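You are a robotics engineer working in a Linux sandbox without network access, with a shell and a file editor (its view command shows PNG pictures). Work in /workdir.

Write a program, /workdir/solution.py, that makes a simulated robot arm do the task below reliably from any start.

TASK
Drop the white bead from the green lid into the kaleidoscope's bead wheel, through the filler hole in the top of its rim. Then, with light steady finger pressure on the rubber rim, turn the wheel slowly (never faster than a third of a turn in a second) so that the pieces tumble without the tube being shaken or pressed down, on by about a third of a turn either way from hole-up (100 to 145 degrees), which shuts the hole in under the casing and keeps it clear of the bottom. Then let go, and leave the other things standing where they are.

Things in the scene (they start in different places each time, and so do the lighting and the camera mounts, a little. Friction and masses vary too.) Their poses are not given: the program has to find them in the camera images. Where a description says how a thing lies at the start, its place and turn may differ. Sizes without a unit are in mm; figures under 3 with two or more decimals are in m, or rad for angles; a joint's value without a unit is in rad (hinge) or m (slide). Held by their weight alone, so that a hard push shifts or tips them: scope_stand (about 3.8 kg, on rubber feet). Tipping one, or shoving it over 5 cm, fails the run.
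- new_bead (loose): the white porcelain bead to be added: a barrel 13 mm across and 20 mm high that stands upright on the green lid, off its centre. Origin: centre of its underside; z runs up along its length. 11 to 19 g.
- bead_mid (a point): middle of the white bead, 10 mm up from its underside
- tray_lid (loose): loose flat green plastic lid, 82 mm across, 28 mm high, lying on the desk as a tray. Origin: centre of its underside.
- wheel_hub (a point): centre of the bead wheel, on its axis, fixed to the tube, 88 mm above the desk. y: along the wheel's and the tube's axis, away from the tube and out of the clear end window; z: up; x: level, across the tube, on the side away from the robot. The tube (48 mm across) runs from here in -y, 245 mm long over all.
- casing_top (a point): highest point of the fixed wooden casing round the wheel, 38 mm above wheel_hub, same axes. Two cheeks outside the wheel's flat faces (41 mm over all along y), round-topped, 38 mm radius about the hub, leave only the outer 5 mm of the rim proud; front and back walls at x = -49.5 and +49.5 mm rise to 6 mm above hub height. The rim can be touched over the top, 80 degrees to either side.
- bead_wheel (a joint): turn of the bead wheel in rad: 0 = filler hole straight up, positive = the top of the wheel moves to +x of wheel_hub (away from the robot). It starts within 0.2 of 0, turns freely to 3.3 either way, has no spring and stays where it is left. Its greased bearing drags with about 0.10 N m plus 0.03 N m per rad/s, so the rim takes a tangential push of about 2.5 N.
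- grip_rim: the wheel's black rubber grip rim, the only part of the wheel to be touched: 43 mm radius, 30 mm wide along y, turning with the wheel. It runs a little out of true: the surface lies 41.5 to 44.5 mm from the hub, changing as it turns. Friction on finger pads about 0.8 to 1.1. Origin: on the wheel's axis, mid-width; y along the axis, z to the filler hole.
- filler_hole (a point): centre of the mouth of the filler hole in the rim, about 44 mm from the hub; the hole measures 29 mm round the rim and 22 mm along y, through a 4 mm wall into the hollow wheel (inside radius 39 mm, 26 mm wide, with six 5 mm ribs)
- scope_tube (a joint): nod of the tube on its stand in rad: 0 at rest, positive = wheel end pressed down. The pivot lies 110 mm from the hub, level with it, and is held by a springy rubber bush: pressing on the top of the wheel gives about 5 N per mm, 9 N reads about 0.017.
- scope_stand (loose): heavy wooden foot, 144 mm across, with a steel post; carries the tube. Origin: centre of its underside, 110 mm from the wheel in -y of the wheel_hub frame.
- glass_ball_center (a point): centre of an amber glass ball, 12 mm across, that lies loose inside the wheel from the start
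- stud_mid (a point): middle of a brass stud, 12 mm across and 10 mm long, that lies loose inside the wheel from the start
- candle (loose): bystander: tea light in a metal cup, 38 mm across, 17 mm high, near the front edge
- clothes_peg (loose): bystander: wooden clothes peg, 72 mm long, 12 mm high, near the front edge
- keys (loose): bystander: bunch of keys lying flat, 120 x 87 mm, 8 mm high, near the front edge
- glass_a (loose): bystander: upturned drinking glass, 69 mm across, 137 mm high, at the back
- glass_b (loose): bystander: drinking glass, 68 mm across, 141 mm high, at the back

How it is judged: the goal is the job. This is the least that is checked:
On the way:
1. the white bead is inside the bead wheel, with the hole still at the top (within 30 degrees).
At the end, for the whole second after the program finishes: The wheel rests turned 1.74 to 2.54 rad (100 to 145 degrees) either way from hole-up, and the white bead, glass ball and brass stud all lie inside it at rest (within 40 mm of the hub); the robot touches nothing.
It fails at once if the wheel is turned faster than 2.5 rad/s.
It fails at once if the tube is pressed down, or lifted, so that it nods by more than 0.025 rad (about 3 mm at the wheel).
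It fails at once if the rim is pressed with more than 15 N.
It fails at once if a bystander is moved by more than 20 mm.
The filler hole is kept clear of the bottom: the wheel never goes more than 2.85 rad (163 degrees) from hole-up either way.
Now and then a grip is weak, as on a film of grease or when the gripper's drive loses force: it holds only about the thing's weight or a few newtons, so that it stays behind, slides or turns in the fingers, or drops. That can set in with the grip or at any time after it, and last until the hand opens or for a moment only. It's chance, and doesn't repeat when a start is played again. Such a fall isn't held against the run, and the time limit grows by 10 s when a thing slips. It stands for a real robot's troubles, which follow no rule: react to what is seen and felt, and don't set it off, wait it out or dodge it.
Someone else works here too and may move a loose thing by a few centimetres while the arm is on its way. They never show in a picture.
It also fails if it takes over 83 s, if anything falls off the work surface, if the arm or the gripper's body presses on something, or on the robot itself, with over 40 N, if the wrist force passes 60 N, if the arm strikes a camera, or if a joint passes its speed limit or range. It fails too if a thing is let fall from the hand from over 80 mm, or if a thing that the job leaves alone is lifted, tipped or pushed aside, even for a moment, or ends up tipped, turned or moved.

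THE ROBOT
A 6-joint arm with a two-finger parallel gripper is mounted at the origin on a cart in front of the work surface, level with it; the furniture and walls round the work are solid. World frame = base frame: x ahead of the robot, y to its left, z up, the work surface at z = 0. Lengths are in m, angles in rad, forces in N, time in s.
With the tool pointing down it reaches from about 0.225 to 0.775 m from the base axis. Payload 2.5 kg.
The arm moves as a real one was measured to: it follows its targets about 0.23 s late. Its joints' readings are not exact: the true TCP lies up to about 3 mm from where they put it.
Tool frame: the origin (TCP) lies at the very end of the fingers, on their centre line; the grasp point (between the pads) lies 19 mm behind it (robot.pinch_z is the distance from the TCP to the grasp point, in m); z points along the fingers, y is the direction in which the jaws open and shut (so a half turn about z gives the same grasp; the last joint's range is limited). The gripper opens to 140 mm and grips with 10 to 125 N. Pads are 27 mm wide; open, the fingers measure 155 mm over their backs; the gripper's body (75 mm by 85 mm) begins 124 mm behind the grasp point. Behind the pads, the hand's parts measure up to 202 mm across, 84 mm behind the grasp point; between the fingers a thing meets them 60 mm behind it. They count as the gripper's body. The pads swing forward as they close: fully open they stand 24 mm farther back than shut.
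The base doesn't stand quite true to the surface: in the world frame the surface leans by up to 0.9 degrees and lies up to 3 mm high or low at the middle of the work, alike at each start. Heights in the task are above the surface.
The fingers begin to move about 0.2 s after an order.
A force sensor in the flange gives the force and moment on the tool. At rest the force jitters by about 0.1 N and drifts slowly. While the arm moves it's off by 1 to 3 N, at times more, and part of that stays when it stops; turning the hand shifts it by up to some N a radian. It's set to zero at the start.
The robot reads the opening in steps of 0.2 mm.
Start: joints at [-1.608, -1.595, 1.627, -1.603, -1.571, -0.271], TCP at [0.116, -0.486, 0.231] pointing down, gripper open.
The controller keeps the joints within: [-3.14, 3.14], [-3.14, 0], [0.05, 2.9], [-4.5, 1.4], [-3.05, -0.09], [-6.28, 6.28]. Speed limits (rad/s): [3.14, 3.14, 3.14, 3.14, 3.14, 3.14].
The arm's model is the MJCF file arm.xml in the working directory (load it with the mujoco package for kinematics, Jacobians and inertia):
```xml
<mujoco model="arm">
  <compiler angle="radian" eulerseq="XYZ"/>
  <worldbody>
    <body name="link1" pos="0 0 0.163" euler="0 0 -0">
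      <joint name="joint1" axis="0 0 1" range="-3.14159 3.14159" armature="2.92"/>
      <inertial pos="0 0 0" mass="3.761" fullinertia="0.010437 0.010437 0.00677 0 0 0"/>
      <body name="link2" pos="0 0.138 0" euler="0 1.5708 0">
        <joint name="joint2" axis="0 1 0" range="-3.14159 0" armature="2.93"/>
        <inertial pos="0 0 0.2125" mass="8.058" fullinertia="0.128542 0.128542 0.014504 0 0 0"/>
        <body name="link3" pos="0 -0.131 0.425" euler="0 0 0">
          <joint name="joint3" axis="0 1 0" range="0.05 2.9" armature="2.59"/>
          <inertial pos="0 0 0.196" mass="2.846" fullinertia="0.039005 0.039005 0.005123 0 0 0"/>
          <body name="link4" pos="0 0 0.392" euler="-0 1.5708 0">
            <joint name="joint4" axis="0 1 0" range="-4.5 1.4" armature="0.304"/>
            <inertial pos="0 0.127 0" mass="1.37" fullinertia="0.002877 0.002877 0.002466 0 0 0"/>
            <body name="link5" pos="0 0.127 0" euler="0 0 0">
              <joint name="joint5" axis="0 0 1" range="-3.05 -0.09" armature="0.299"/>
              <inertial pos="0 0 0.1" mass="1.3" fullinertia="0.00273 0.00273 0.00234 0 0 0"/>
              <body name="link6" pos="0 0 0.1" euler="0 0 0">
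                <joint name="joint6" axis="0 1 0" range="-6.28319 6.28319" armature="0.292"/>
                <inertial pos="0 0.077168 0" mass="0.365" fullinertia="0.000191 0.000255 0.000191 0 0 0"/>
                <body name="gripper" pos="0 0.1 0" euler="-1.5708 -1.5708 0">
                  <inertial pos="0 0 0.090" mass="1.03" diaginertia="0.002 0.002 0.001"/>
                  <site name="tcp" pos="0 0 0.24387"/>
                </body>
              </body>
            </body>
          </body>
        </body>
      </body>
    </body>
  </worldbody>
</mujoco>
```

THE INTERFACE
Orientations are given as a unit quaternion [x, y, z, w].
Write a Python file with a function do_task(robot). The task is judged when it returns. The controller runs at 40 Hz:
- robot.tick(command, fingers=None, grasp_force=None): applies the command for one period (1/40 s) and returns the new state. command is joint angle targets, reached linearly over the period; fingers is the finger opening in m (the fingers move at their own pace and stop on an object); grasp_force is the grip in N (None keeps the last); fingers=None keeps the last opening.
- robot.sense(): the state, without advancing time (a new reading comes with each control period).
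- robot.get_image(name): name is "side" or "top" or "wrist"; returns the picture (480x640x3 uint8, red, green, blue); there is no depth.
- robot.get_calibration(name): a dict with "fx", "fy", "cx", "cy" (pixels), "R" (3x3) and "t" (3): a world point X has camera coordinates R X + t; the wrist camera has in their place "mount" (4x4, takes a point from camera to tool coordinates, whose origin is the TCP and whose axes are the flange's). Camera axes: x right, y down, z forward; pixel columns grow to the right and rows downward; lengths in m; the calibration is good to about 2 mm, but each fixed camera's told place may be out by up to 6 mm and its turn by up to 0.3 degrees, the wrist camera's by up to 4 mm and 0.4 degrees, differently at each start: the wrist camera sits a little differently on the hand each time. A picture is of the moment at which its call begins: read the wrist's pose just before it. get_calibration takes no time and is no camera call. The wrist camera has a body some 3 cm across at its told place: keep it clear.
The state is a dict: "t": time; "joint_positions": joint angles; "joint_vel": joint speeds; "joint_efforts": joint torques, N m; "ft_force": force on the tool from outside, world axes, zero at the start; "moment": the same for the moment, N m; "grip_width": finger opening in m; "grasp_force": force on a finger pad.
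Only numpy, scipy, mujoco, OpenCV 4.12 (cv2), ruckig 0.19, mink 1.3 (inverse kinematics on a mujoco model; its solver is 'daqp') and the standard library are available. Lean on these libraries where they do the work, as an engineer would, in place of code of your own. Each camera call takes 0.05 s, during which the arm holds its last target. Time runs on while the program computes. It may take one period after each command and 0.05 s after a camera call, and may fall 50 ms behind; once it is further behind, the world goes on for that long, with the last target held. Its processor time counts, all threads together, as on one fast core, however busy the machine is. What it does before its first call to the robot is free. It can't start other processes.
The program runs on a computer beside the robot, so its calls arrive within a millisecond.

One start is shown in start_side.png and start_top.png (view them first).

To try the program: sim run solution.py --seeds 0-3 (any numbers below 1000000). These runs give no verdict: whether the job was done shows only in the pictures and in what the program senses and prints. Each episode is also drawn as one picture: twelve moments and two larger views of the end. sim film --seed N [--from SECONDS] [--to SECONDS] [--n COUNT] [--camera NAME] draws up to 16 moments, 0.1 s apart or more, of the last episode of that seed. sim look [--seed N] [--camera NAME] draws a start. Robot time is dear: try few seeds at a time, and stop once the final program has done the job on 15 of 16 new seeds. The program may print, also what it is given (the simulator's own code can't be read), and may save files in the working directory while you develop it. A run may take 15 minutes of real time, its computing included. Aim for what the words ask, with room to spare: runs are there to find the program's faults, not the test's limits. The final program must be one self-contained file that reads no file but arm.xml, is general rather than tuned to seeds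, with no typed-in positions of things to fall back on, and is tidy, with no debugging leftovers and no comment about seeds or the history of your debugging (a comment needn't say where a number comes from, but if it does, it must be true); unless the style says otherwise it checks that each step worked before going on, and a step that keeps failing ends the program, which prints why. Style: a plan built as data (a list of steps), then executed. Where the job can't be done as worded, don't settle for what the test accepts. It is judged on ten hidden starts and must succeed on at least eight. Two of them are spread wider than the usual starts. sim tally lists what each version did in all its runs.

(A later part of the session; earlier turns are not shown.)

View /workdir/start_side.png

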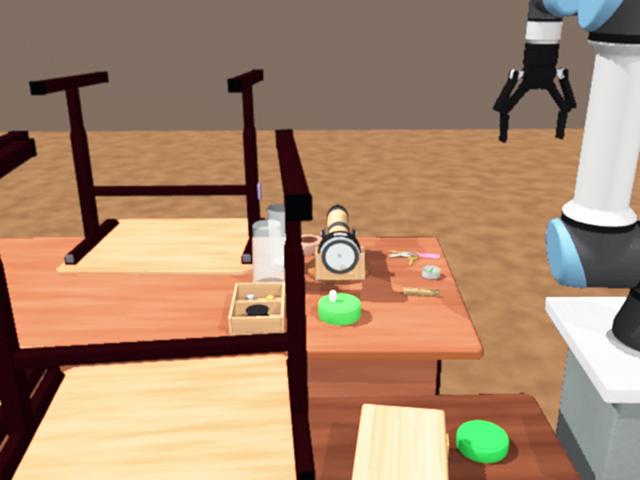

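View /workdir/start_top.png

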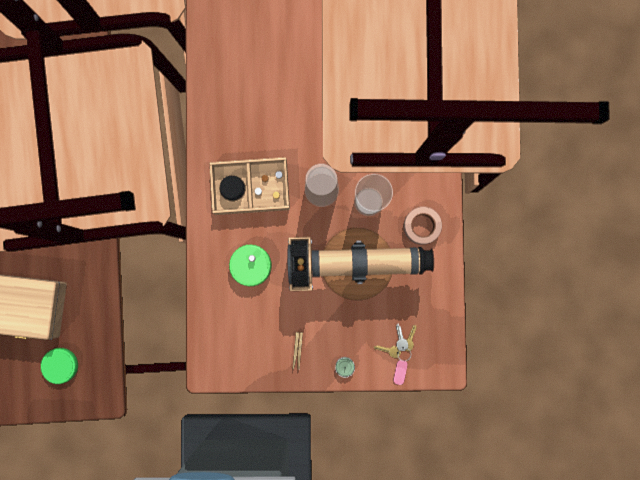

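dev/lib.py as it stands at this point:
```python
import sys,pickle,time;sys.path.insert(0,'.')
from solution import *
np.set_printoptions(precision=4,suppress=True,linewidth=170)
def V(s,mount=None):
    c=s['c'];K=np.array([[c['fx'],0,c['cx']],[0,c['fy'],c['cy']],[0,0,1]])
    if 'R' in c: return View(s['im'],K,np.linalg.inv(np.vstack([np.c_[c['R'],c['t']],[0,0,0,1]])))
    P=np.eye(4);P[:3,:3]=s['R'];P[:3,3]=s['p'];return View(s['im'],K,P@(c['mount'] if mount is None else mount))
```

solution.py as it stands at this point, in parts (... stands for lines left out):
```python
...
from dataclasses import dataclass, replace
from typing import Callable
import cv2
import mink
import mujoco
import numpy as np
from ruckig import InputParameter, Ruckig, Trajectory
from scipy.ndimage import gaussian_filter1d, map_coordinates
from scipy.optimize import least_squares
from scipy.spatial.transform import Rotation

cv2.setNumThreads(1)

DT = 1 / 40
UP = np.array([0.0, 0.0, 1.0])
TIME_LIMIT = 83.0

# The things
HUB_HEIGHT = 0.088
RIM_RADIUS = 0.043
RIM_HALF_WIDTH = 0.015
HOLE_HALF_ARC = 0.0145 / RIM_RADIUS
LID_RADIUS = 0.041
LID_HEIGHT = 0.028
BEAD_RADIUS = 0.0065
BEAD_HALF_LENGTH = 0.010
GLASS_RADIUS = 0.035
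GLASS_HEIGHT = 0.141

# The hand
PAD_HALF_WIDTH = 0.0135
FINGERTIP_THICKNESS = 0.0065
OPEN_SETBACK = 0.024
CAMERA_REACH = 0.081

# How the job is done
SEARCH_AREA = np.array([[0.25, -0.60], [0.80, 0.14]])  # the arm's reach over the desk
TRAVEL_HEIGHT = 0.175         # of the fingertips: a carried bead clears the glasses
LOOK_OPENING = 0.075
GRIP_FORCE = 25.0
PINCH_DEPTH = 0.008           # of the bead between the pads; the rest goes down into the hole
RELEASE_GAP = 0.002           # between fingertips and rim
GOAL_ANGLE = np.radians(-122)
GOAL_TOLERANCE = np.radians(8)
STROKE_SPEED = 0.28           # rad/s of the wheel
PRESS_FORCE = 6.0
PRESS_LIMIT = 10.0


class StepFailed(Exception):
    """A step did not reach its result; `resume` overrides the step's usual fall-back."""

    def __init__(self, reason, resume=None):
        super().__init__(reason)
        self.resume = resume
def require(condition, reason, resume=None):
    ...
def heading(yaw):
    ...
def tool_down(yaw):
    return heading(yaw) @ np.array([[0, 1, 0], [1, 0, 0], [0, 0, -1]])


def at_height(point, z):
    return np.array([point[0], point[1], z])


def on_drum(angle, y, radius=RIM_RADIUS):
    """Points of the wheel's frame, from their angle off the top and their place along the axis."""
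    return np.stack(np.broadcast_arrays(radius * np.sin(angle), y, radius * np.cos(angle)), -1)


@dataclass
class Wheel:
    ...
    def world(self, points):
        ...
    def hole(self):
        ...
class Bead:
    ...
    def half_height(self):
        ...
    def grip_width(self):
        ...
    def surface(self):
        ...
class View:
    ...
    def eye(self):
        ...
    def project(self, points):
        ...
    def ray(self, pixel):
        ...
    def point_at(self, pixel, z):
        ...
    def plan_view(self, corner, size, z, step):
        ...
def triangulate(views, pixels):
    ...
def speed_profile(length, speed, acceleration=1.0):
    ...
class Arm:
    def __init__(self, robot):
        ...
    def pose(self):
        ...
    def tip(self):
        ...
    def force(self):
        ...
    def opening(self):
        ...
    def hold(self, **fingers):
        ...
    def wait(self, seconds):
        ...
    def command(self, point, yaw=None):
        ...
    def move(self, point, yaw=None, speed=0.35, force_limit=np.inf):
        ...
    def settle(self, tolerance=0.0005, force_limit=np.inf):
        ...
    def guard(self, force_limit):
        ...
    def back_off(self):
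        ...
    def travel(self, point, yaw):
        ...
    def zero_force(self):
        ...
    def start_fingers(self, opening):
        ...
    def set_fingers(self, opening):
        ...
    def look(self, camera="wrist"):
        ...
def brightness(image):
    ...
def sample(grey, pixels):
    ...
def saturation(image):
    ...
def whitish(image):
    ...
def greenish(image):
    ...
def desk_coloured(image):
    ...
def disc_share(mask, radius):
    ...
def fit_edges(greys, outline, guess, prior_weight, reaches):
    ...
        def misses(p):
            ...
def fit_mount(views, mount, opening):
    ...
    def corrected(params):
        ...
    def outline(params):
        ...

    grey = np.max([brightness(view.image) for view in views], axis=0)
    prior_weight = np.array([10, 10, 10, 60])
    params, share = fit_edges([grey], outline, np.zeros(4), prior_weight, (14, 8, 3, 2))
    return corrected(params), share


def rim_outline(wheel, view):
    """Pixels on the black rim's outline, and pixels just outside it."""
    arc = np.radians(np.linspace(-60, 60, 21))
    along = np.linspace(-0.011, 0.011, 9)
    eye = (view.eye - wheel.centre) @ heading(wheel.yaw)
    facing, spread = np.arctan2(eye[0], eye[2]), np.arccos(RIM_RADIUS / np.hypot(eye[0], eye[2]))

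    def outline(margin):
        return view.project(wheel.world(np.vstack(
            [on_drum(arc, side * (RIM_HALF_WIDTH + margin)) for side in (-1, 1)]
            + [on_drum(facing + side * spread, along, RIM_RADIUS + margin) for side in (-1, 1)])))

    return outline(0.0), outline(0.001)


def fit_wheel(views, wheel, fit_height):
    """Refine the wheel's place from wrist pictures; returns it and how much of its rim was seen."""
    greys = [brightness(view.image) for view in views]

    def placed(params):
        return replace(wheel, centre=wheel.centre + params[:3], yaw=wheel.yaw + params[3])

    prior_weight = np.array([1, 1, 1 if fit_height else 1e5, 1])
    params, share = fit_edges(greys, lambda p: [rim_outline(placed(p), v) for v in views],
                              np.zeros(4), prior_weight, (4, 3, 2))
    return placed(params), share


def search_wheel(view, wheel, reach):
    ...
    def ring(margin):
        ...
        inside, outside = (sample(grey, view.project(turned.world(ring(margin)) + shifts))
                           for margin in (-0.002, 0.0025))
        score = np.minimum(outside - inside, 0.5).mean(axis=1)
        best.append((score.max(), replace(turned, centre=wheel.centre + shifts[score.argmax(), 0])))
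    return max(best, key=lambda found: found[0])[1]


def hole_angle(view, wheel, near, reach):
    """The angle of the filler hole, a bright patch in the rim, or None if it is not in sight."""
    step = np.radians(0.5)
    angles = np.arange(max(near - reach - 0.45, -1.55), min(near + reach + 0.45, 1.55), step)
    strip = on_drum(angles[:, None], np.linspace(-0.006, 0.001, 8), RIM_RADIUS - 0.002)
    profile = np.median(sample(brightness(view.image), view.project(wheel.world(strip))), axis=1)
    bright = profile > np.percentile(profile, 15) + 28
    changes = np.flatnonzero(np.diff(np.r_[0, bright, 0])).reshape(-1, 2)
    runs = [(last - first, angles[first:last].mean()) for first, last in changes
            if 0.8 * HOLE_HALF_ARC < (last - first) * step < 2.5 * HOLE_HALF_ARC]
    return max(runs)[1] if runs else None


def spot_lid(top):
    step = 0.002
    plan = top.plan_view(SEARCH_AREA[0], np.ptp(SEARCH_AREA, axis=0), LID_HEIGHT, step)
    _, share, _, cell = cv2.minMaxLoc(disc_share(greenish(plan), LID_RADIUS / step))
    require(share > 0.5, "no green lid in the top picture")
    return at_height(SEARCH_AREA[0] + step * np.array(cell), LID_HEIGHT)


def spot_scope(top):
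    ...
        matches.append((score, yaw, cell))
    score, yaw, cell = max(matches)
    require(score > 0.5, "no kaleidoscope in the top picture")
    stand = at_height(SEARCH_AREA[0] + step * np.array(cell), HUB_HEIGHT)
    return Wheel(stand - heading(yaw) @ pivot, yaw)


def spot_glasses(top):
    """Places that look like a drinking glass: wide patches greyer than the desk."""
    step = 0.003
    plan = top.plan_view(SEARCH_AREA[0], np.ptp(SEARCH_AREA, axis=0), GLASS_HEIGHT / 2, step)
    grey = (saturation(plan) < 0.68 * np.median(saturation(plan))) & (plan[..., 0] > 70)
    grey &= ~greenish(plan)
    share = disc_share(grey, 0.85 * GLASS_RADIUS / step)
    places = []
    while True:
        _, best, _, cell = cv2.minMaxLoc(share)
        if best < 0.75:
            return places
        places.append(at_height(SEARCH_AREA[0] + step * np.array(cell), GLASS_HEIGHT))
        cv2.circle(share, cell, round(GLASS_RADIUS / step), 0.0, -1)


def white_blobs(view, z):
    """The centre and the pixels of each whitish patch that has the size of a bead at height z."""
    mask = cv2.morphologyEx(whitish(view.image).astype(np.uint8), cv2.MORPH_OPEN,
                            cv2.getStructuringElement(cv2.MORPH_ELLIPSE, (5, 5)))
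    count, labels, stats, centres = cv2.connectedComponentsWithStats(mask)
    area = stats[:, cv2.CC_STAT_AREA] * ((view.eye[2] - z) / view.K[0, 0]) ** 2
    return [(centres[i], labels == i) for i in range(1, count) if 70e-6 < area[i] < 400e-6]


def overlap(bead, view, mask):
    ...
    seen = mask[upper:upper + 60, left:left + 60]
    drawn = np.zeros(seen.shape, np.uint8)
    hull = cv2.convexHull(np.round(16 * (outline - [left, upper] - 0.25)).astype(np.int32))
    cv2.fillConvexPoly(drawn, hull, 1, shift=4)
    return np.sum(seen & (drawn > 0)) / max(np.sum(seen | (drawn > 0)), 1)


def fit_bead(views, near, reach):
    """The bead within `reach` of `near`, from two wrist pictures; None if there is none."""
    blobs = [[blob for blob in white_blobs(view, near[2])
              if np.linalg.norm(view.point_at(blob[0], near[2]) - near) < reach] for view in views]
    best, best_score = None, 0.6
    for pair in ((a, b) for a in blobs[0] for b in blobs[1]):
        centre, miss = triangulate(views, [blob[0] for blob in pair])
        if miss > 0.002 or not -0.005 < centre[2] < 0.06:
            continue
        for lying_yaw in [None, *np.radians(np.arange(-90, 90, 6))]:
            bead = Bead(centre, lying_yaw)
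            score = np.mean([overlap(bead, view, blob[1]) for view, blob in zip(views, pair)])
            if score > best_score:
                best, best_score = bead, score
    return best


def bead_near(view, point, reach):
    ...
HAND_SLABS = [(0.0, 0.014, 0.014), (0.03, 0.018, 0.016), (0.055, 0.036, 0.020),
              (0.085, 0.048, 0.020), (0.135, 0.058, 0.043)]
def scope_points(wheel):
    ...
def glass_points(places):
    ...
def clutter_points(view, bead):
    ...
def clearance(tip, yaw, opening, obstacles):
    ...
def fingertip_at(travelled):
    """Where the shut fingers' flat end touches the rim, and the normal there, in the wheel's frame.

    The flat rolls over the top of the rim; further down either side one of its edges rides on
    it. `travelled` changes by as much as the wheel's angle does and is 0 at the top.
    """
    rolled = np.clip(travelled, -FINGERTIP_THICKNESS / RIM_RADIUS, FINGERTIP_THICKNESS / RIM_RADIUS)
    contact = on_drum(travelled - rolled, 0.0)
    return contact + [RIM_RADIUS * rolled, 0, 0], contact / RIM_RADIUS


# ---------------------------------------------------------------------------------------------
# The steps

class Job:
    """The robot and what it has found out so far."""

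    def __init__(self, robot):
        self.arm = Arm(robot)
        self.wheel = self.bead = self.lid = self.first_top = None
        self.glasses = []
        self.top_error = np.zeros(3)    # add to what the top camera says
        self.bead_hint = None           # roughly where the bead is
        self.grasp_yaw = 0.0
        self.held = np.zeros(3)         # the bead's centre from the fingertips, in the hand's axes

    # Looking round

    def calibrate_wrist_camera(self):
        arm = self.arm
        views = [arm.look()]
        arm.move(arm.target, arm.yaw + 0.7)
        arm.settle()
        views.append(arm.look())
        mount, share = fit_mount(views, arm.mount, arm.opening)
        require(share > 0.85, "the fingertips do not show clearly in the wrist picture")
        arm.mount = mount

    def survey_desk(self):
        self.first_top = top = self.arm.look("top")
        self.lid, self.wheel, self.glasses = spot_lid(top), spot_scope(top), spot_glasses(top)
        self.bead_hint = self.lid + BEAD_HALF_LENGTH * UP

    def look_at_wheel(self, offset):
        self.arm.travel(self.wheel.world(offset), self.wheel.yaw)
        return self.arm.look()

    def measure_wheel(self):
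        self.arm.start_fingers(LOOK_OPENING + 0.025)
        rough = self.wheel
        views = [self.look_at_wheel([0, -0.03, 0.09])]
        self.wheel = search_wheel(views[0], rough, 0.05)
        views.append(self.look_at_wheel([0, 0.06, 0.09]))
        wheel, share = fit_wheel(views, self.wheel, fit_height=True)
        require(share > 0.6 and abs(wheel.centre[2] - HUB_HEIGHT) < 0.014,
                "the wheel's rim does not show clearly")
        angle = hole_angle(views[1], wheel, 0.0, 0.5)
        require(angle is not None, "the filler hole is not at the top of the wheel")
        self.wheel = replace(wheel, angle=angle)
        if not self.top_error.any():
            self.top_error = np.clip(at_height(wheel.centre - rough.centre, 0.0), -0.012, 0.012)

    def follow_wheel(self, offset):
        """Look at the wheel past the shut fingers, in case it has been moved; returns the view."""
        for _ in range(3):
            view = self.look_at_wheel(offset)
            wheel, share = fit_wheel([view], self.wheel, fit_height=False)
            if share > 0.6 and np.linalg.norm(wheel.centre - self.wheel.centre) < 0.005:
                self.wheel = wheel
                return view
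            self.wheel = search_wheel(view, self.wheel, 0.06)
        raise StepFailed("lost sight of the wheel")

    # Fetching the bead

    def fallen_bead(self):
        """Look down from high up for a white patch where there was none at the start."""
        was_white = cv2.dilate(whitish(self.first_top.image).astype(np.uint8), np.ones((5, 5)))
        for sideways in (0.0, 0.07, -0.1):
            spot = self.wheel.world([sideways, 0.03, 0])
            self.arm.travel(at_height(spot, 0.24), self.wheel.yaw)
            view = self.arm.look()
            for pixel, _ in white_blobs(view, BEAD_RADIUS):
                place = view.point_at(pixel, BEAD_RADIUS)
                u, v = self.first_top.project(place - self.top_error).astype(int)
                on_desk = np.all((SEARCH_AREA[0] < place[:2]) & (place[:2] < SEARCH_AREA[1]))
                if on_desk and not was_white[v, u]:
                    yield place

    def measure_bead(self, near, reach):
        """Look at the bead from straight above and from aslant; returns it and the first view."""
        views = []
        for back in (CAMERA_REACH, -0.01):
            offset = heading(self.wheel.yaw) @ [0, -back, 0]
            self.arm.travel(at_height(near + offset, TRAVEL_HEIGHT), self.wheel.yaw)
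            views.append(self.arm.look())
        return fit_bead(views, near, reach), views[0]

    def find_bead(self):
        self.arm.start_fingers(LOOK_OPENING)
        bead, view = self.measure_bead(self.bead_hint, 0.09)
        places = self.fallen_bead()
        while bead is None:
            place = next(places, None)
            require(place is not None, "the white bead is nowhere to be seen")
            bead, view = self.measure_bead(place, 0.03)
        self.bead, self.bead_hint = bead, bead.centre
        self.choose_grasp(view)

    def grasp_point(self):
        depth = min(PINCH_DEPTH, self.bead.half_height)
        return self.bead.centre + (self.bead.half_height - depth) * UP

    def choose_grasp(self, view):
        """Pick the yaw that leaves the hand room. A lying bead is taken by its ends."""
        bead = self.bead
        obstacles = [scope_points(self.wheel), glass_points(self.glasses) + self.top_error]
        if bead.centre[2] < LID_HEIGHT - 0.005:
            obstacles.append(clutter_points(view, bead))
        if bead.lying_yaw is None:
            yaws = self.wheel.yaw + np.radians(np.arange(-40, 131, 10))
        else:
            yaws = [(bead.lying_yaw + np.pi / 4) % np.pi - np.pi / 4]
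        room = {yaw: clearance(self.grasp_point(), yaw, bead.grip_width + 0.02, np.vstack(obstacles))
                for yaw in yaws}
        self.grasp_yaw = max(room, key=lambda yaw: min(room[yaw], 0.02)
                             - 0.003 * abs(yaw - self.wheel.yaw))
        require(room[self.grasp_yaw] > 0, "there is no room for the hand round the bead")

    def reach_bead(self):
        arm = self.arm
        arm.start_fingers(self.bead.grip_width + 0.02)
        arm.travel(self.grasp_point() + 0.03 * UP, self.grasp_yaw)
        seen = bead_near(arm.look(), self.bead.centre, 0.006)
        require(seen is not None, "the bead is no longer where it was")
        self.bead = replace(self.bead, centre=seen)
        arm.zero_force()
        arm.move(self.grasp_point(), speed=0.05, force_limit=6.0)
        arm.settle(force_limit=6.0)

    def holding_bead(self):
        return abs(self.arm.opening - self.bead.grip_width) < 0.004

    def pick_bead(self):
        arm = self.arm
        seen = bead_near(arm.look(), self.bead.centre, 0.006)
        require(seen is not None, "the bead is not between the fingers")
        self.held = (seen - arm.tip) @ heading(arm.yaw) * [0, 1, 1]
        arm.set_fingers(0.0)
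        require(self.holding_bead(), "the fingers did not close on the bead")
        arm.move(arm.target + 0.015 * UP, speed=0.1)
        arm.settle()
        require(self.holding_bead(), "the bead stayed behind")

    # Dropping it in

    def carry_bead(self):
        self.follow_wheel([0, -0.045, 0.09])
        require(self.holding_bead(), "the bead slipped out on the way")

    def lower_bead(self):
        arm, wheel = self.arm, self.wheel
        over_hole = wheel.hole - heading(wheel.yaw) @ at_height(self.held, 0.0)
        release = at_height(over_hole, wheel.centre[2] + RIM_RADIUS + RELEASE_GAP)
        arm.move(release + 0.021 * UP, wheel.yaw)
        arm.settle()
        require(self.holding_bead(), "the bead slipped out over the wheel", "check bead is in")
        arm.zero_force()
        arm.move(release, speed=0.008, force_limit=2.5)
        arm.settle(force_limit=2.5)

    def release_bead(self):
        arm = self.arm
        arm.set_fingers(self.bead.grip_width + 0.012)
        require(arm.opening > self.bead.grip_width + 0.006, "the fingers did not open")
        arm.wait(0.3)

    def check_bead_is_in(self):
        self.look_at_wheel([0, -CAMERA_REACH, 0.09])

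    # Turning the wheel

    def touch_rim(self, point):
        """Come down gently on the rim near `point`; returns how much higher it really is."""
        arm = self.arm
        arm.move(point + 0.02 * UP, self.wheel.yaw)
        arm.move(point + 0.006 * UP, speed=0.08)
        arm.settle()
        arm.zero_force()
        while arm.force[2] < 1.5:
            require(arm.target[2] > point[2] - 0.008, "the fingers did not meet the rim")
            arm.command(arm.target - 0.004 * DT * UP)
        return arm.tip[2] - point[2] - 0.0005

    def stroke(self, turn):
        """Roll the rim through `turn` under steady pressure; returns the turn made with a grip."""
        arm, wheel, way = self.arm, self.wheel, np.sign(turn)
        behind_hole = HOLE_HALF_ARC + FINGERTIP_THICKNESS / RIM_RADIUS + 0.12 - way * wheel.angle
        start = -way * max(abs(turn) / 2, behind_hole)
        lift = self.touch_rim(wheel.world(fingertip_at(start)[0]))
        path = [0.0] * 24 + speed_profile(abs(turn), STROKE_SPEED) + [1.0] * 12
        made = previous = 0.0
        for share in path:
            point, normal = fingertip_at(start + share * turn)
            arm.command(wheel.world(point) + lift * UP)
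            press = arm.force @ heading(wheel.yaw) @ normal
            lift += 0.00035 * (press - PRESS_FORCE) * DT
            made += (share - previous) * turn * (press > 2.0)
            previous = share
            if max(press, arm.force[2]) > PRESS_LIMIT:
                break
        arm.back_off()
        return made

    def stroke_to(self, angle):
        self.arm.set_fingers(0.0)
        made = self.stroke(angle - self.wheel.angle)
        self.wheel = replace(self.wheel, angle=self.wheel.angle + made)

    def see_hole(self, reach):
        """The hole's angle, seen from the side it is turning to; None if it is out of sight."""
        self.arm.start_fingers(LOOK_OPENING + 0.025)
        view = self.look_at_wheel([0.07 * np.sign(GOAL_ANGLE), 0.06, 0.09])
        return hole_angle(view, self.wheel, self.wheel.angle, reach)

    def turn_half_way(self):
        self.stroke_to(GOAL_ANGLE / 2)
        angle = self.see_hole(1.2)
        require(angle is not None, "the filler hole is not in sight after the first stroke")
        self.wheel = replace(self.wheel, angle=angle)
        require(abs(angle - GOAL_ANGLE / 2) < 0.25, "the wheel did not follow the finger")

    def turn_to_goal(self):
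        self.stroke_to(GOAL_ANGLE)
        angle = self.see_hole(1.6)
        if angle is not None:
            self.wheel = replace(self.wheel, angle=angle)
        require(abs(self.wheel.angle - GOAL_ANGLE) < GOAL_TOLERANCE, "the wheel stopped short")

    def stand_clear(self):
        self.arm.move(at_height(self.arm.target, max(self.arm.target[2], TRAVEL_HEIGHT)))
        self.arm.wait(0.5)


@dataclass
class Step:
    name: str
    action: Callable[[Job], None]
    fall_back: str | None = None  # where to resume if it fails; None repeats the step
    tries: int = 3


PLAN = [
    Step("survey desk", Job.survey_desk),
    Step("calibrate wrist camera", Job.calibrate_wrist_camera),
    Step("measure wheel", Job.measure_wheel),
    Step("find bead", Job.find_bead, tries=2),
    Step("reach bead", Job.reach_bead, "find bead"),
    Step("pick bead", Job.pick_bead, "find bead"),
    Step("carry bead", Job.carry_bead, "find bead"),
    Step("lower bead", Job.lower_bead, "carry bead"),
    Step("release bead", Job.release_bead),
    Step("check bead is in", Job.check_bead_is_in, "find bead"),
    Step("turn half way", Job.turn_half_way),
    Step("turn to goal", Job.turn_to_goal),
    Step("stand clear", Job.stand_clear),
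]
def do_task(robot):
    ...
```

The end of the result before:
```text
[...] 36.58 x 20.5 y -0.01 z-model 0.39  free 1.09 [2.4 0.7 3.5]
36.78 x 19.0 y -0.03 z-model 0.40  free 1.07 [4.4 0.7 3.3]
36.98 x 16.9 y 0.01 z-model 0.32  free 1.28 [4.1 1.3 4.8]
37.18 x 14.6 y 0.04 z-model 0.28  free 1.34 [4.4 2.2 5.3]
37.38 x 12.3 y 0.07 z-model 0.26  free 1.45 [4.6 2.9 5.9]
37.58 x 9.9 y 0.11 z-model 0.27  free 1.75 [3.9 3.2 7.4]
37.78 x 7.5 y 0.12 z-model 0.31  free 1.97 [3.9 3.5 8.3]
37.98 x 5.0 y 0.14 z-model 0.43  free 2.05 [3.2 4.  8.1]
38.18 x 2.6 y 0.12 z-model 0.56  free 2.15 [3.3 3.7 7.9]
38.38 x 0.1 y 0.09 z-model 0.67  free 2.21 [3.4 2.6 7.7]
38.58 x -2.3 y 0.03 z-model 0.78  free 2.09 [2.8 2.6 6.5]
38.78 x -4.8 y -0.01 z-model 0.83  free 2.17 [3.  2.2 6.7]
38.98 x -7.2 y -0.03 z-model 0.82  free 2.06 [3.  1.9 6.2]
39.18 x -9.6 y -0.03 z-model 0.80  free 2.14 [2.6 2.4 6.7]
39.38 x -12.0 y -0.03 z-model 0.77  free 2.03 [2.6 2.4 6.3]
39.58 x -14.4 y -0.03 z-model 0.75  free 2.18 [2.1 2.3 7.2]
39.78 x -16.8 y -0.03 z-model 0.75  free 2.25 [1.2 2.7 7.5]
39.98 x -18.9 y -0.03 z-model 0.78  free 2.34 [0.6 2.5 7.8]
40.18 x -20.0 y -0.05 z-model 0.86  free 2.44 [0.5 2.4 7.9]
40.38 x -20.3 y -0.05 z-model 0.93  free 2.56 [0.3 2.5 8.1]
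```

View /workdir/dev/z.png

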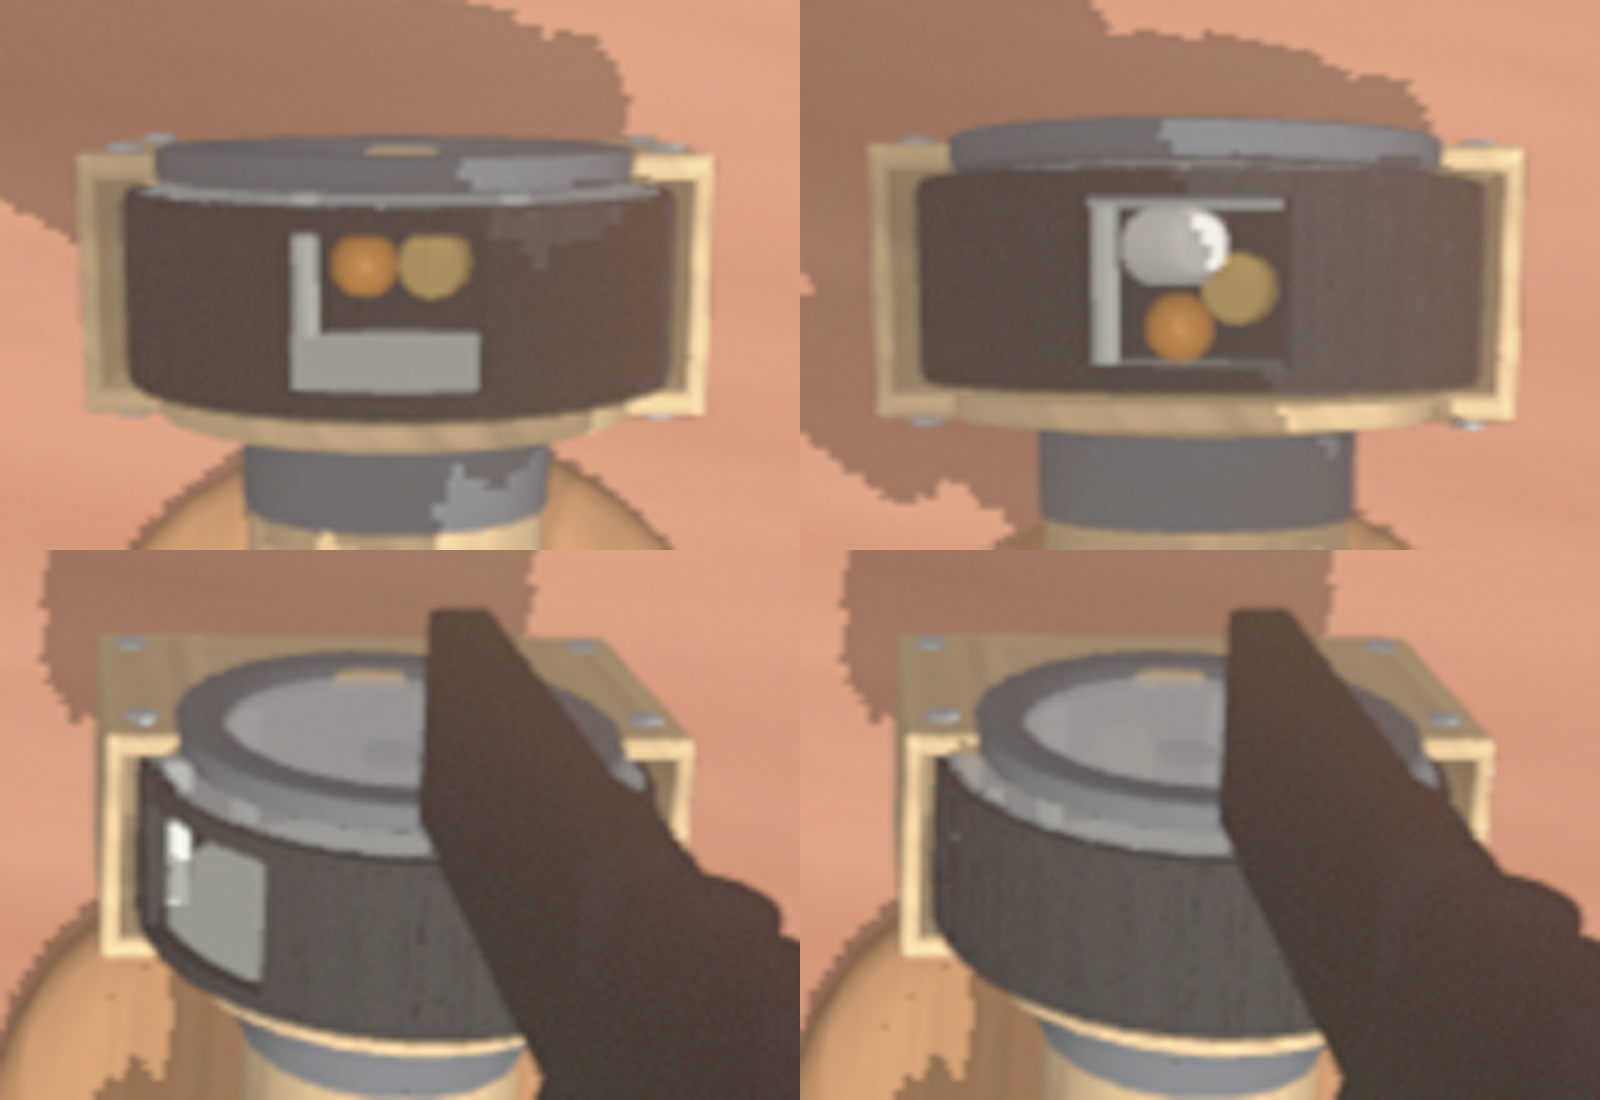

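```bash
cd /workdir; cat > dev/o4.py <<'E'
from lib import *
import solution as S
R=pickle.load(open(f'dev/r_19293.pkl','rb'))
vs=[View(im,K,P) for st,t,cam,im,K,P,T,w in R['views'] if st.split()[0] in ('measure','carry','check')]
c,yaw,a=R['ev'][3][2];w=Wheel(c,yaw)
for name,f in dict(mean=lambda im:im.astype(np.float32).mean(2),red=lambda im:im[...,0].astype(np.float32)).items():
  for clip in (255,60,45,35):
    def B(im):
        g=f(im);v=[v for v in vs if v.image is im][0]
        lev=np.median(sample(g,v.project(w.world(on_drum(np.linspace(-1.2,1.2,30)[:,None],np.linspace(-.012,.012,5))))))
        return np.minimum(g,lev+clip)
    S.brightness=B
    w2,sh=fit_wheel(vs[:2],w,True)
    print(name,clip,w2.centre,round(w2.yaw,3),round(sh,2),[(x.centre[:2],round(float(x.yaw),3),round(float(s),2)) for x,s in (fit_wheel([v],w2,False) for v in vs)])
for v in vs:
    xs=np.arange(-56,57,1)*.001
    for sg in (-1,1): print(sample(v.image[...,0].astype(float),v.project(w.world(np.c_[sg*np.arange(36,54)*.001,np.zeros(18),np.full(18,.006)]))).round())
E
python3 dev/o4.py | sed 's/array//g'
```

```text
mean 255 [ 0.5168 -0.1887  0.084 ] 0.169 0.73 [(([ 0.517 , -0.1888]), 0.164, 1.0), (([ 0.5173, -0.1882]), 0.189, 0.58), (([ 0.5185, -0.1887]), 0.173, 0.68), (([ 0.5176, -0.1889]), 0.171, 0.78)]
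mean 60 [ 0.5165 -0.1887  0.0835] 0.163 0.82 [(([ 0.517 , -0.1887]), 0.165, 1.0), (([ 0.516 , -0.1886]), 0.165, 0.87), (([ 0.5172, -0.189 ]), 0.166, 0.97), (([ 0.5176, -0.189 ]), 0.169, 0.88)]
mean 45 [ 0.5165 -0.1887  0.0834] 0.164 0.82 [(([ 0.517 , -0.1887]), 0.165, 1.0), (([ 0.516 , -0.1887]), 0.166, 0.9), (([ 0.5172, -0.189 ]), 0.166, 0.98), (([ 0.5176, -0.1889]), 0.17, 0.88)]
mean 35 [ 0.5165 -0.1887  0.0834] 0.164 0.82 [(([ 0.517 , -0.1888]), 0.165, 1.0), (([ 0.5161, -0.1887]), 0.167, 0.9), (([ 0.5172, -0.189 ]), 0.166, 1.0), (([ 0.5176, -0.189 ]), 0.169, 0.93)]
red 255 [ 0.5169 -0.1887  0.0837] 0.17 0.8 [(([ 0.5171, -0.1888]), 0.164, 1.0), (([ 0.5163, -0.1886]), 0.193, 0.77), (([ 0.5186, -0.1887]), 0.174, 0.67), (([ 0.5177, -0.1888]), 0.174, 0.73)]
red 60 [ 0.5166 -0.1888  0.0829] 0.164 0.81 [(([ 0.5171, -0.1888]), 0.165, 1.0), (([ 0.5161, -0.1888]), 0.165, 0.92), (([ 0.5173, -0.1889]), 0.167, 0.97), (([ 0.5177, -0.1889]), 0.17, 0.9)]
red 45 [ 0.5165 -0.1889  0.0828] 0.164 0.84 [(([ 0.517 , -0.1889]), 0.164, 1.0), (([ 0.516 , -0.1889]), 0.166, 0.92), (([ 0.5172, -0.189 ]), 0.167, 1.0), (([ 0.5176, -0.1888]), 0.169, 0.88)]
red 35 [ 0.5165 -0.1889  0.0827] 0.165 0.94 [(([ 0.517 , -0.1889]), 0.164, 1.0), (([ 0.516, -0.189]), 0.166, 0.92), (([ 0.5171, -0.189 ]), 0.168, 1.0), (([ 0.5175, -0.1888]), 0.17, 0.9)]
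[ 42.  42.  42.  41.  42.  41.  43.  79. 111. 111. 107. 167. 228. 224. 193. 192. 198. 197.]
[ 55.  55.  55.  55.  56.  57.  57.  75. 103. 108. 121. 138. 174. 204. 194. 193. 193. 193.]
[ 36.  37.  36.  36.  34.  30.  33.  41.  74. 105. 109. 113. 181. 228. 219. 195. 198. 203.]
[ 47.  46.  47.  47.  47.  50.  67.  93. 105. 162. 220. 223. 192. 186. 189. 189. 189. 188.]
[ 47.  46.  46.  46.  46.  45.  52.  86. 104. 104. 104. 124. 140. 147. 175. 197. 198. 197.]
[ 60.  60.  61.  60.  62.  63.  66.  75.  99. 109. 146. 219. 230. 201. 189. 193. 194. 193.]
[ 46.  46.  45.  46.  46.  46.  58.  90. 102. 103. 111. 132. 138. 133. 120. 119. 118. 118.]
[ 65.  65.  66.  66.  66.  66.  67.  71.  93. 107. 117. 191. 230. 215. 190. 196. 197. 196.]
```

```bash
cd /workdir; python3 - <<'E'
s=open('solution.py').read()
def rep(a,b):
    global s
    assert s.count(a)==1,a
    s=s.replace(a,b)
def between(a,b,new):
    global s
    i=s.index(a);j=s.index(b,i);s=s[:i]+new+s[j:]
rep("TIME_LIMIT = 83.0\n","")
rep("GRIP_FORCE = 25.0","GRIP_FORCE = 18.0")
rep("PRESS_FORCE = 6.0","PRESS_FORCE = 5.5")
rep("PRESS_LIMIT = 10.0\n","PRESS_LIMIT = 10.0\nPRESS_GAIN = 0.0005           # m/s of give per newton too many\n")
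rep("OPEN_SETBACK = 0.024","FULL_OPENING = 0.140\nOPEN_SETBACK = 0.024")
rep("LOOK_OPENING = 0.075","LOOK_OPENING = 0.1")
s=s.replace("self.arm.start_fingers(LOOK_OPENING + 0.025)\n        rough","self.arm.start_fingers(LOOK_OPENING)\n        rough")
rep("""    greys = [brightness(view.image) for view in views]

    def placed""","""    # Capped a little above the rim's own level, so the first step out of the dark is the edge.
    greys = [np.minimum(brightness(view.image), rim_level(view, wheel) + 45) for view in views]

    def placed""")
rep("def rim_outline(",'''def rim_level(view, wheel):
    """The usual brightness of the black rim in a picture."""
    patch = on_drum(np.linspace(-1.2, 1.2, 30)[:, None], np.linspace(-0.012, 0.012, 5))
    return np.median(sample(brightness(view.image), view.project(wheel.world(patch))))


def rim_outline(''')
rep("bright = profile > np.percentile(profile, 15) + 28","bright = profile > rim_level(view, wheel) + 35")
rep("def spot_lid(",'''def bead_in_hole(view, wheel):
    """Whether a white patch, broader than the wheel's pale ribs, shows through the filler hole."""
    arc = wheel.angle + HOLE_HALF_ARC * np.array([-1, 1, 1, -1])
    mouth = view.project(wheel.world(on_drum(arc, 0.011 * np.array([-1, -1, 1, 1]))))
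    mask = cv2.fillConvexPoly(np.zeros(view.image.shape[:2], np.uint8), mouth.astype(np.int32), 1)
    mask &= whitish(view.image) & (brightness(view.image) > rim_level(view, wheel) + 35)
    return cv2.erode(mask, cv2.getStructuringElement(cv2.MORPH_ELLIPSE, (9, 9))).any()


def spot_lid(''')
between("def spot_glasses","def white_blobs",'''def spot_glasses(top, wheel):
    """Places that look like a drinking glass: wide patches greyer than the desk, off the scope."""
    step = 0.003
    plan = top.plan_view(SEARCH_AREA[0], np.ptp(SEARCH_AREA, axis=0), GLASS_HEIGHT / 2, step)
    grey = (saturation(plan) < 0.76 * np.median(saturation(plan))) & (plan[..., 0] > 60)
    share = disc_share(grey & ~greenish(plan), 0.9 * GLASS_RADIUS / step)
    ends = (wheel.world([[0, 0, 0], [0, -0.23, 0]])[:, :2] - SEARCH_AREA[0]) / step
    cv2.line(share, *ends.astype(int).tolist(), 0.0, round(0.08 / step))
    places = []
    while True:
        _, best, _, cell = cv2.minMaxLoc(share)
        if best < 0.8:
            return places
        places.append(at_height(SEARCH_AREA[0] + step * np.array(cell), GLASS_HEIGHT))
        cv2.circle(share, cell, round(GLASS_RADIUS / step), 0.0, -1)


def spot_lookalikes(top, lid):
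    """Small white things that are not on the lid, and so are not the bead."""
    places = [top.point_at(pixel, LID_HEIGHT / 2) for pixel, _ in white_blobs(top, 0.0, 3)]
    return [place for place in places if np.linalg.norm((place - lid)[:2]) > LID_RADIUS]


''')
rep("def white_blobs(view, z):","def white_blobs(view, z, least_pixels_across=5):")
rep("cv2.getStructuringElement(cv2.MORPH_ELLIPSE, (5, 5)))","cv2.getStructuringElement(cv2.MORPH_ELLIPSE, (least_pixels_across,) * 2))")
rep("def fit_bead(views, near, reach):","def fit_bead(views, near, reach, lookalikes):")
rep("if miss > 0.002 or not -0.005 < centre[2] < 0.06:","if miss > 0.002 or not -0.005 < centre[2] < 0.06 or among(centre, lookalikes):")
rep("def on_drum(",'''def among(point, places):
    return any(np.linalg.norm((point - place)[:2]) < 0.018 for place in places)


def on_drum(''')
rep("""self.wheel = self.bead = self.lid = self.first_top = None
        self.glasses = []
        self.top_error = np.zeros(3)    # add to what the top camera says
""","""self.wheel = self.bead = None
        self.glasses, self.lookalikes = [], []
""")
between("    def survey_desk","    def look_at_wheel",'''    def survey_desk(self):
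        top = self.arm.look("top")
        lid, self.wheel = spot_lid(top), spot_scope(top)
        self.glasses, self.lookalikes = spot_glasses(top, self.wheel), spot_lookalikes(top, lid)
        self.bead_hint = lid + BEAD_HALF_LENGTH * UP

''')
between("        if not self.top_error.any():","\n    def follow_wheel",'''        # Both cameras have now seen the wheel: take out the top camera's error.
        error = np.clip(at_height(wheel.centre - rough.centre, 0.0), -0.01, 0.01)
        self.glasses = [place + error for place in self.glasses]
        self.lookalikes = [place + error for place in self.lookalikes]
''')
rep("""        self.wheel = search_wheel(views[0], rough, 0.05)
        views.append(self.look_at_wheel([0, 0.06, 0.09]))
        wheel, share = fit_wheel(views, self.wheel, fit_height=True)""","""        self.wheel = search_wheel(views[0], rough, 0.05)
        views.append(self.look_at_wheel([0, 0.06, 0.09]))
        wheel, share = fit_wheel(views, self.wheel, fit_height=True)""")
rep('"""Look at the wheel past the shut fingers, in case it has been moved; returns the view."""','"""Look at the wheel afresh, in case it has been moved; returns the view."""')
between("    def fallen_bead","    def measure_bead",'''    def fallen_bead(self):
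        """Look round from high up, and yield the places of white patches that are new."""
        tried = list(self.lookalikes)
        for sideways in (0.0, -0.12, 0.06):
            self.arm.travel(at_height(self.wheel.world([sideways, -0.05, 0]), 0.24), self.wheel.yaw)
            view = self.arm.look()
            places = [view.point_at(pixel, BEAD_RADIUS) for pixel, _ in white_blobs(view, 0.0)]
            for place in sorted(places, key=lambda p: np.linalg.norm(p - self.wheel.centre)):
                if np.all(np.abs(place - self.wheel.centre) < 0.25) and not among(place, tried):
                    tried.append(place)
                    yield place

''')
rep("return fit_bead(views, near, reach), views[0]","return fit_bead(views, near, reach, self.lookalikes), views[0]")
rep("glass_points(self.glasses) + self.top_error","glass_points(self.glasses)")
rep("return abs(self.arm.opening - self.bead.grip_width) < 0.004","return 0.004 < self.arm.opening < self.bead.grip_width + 0.004")
between("    def pick_bead","    # Turning the wheel",'''    def pick_bead(self):
        arm = self.arm
        require(bead_near(arm.look(), self.bead.centre, 0.006) is not None,
                "the bead is not between the fingers")
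        arm.set_fingers(0.0)
        require(self.holding_bead(), "the fingers did not close on the bead")
        below_tips = self.bead.centre[2] - arm.tip[2]
        arm.move(arm.target + 0.015 * UP, speed=0.1)
        arm.settle(0.002)
        seen = bead_near(arm.look(), arm.tip + below_tips * UP, 0.008)
        require(self.holding_bead() and seen is not None, "the bead stayed behind")
        self.off_centre = (seen - arm.tip) @ heading(arm.yaw)[:, 1]

    # Dropping it in

    def carry_bead(self):
        self.follow_wheel([RIM_RADIUS * np.sin(self.wheel.angle), 0, 0.09])
        require(self.holding_bead(), "the bead slipped out on the way")

    def lower_bead(self):
        """Let the bead's lower end down into the hole, until the fingertips are just off the rim."""
        arm, wheel = self.arm, self.wheel
        over_hole = wheel.hole - self.off_centre * heading(wheel.yaw)[:, 1]
        release = at_height(over_hole, wheel.centre[2] + RIM_RADIUS + RELEASE_GAP)
        arm.move(release + 0.02 * UP, wheel.yaw)
        arm.settle()
        arm.zero_force()
        while arm.tip[2] > release[2] + 0.0003 and arm.force[2] < 2.5 and self.holding_bead():
            arm.command(at_height(release, max(release[2], arm.target[2] - 0.008 * DT)))
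        require(self.holding_bead(), "the bead slipped out over the wheel", "check bead is in")
        if arm.tip[2] > release[2] + 0.004:
            arm.back_off()
            raise StepFailed("the bead caught on the edge of the hole")
        arm.command(arm.tip + 0.0005 * UP * (arm.force[2] > 2.5))

    def release_bead(self):
        arm = self.arm
        arm.set_fingers(self.bead.grip_width + 0.008)
        require(arm.opening > self.bead.grip_width + 0.004, "the fingers did not open")
        arm.wait(0.3)

    def check_bead_is_in(self):
        """Look straight down the hole, and failing that past either edge of it."""
        for sideways in (0.0, -0.06, 0.045):
            view = self.follow_wheel([sideways, -CAMERA_REACH, 0.09])
            if bead_in_hole(view, self.wheel):
                return
        raise StepFailed("the bead is not inside the wheel")

''')
rep("self.held = np.zeros(3)         # the bead's centre from the fingertips, in the hand's axes","self.off_centre = 0.0           # of the held bead, across the pads towards the camera")
between("    def stroke(self","    def stroke_to",'''    def stroke(self, turn):
        """Roll the rim through `turn` under steady pressure; returns the turn made with a grip."""
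        arm, wheel, way = self.arm, self.wheel, np.sign(turn)
        behind_hole = HOLE_HALF_ARC + FINGERTIP_THICKNESS / RIM_RADIUS + 0.12 - way * wheel.angle
        start = -way * max(abs(turn) / 2, behind_hole)
        give = self.touch_rim(wheel.world(fingertip_at(start)[0])) * UP
        path = [0.0] * 20 + speed_profile(abs(turn), STROKE_SPEED) + [1.0] * 12
        made = previous = 0.0
        for share in path:
            point, normal = fingertip_at(start + share * turn)
            arm.command(wheel.world(point + give))
            force = arm.force @ heading(wheel.yaw)
            press = force @ normal
            # Hold the pressure, and yield along the axis as the nodding tube pulls that way.
            give += PRESS_GAIN * DT * np.array([0, 0.3 * force[1], press - PRESS_FORCE])
            made += (share - previous) * turn * (press > PRESS_FORCE / 2)
            previous = share
            if max(press, force[2]) > PRESS_LIMIT:
                break
        arm.back_off()
        return made

''')
between("    def see_hole","    def stand_clear",'''    def see_hole(self):
        """The hole's angle, seen from the side it is turning to; None if it is out of sight."""
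        self.arm.start_fingers(FULL_OPENING)
        view = self.follow_wheel([0.05 * np.sign(GOAL_ANGLE), 0.06, 0.09])
        return hole_angle(view, self.wheel)

    def still_to_turn(self, angle):
        return (angle - self.wheel.angle) * np.sign(GOAL_ANGLE)

    def turn_half_way(self):
        self.stroke_to(GOAL_ANGLE / 2)
        angle = self.see_hole()
        require(angle is not None, "the filler hole is not in sight after the first stroke")
        self.wheel = replace(self.wheel, angle=angle)
        require(self.still_to_turn(GOAL_ANGLE / 2) < 0.25, "the wheel did not follow the finger")

    def turn_to_goal(self):
        self.stroke_to(GOAL_ANGLE)
        angle = self.see_hole()
        if angle is not None:
            self.wheel = replace(self.wheel, angle=angle)
        require(self.still_to_turn(GOAL_ANGLE) < GOAL_TOLERANCE, "the wheel stopped short")

''')
rep("def hole_angle(view, wheel, near, reach):","def hole_angle(view, wheel):")
rep("angles = np.arange(max(near - reach - 0.45, -1.55), min(near + reach + 0.45, 1.55), step)","angles = np.arange(-1.55, 1.55, step)")
rep("angle = hole_angle(views[1], wheel, 0.0, 0.5)\n        require(angle is not None, ","angle = hole_angle(views[1], wheel)\n        require(angle is not None and abs(angle) < 0.5, ")
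rep('Step("carry bead", Job.carry_bead, "find bead")','Step("carry bead", Job.carry_bead, "check bead is in")')
open('solution.py','w').write(s)
E
sed -i 's/job.held/job.off_centre/; s/,.spot_glasses.)/,"bead_in_hole")/' dev/hook.py
cat > dev/o5.py <<'E'
from lib import *
D=pickle.load(open('dev/e1_510.pkl','rb'));v0=V(D['top']);ims=[]
for s in range(16):
    im=cv2.imread(f'pics/look_{s+4}.png');v=replace(v0,image=im[...,::-1].copy())
    w=spot_scope(v);lid=spot_lid(v)
    P=lambda p:tuple(v.project(p).astype(int))
    cv2.line(im,P(w.centre),P(w.world([0,-.22,0])),(255,0,0),1);cv2.circle(im,P(lid),20,(255,0,0))
    for g in spot_glasses(v,w): cv2.circle(im,P(at_height(g,.07)),20,(0,255,255))
    for g in spot_lookalikes(v,lid): cv2.circle(im,P(g),8,(255,0,255))
    ims.append(im[120:420,130:530])
cv2.imwrite('dev/z.png',np.vstack([np.hstack(ims[i*4:i*4+4]) for i in range(4)]))
R=pickle.load(open(f'dev/r_19293.pkl','rb'));c,yaw,a=R['ev'][3][2];w=Wheel(c,yaw,a)
for st,t,cam,im,K,P,T,_ in R['views']:
    if st.split()[0] in ('measure','carry','check','turn'): v=View(im,K,P);print(st,bead_in_hole(v,w),hole_angle(v,w),rim_level(v,w))
E
python3 dev/o5.py
```

View /workdir/dev/z.png

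```text
measure wheel True -0.04029019702492209 40.244995
measure wheel True -0.062106812674850964 39.958084
carry bead True None 39.92189
check bead is in True None 49.797626
turn half way False -1.065671132571579 38.866863
turn to goal False None 36.119995
```

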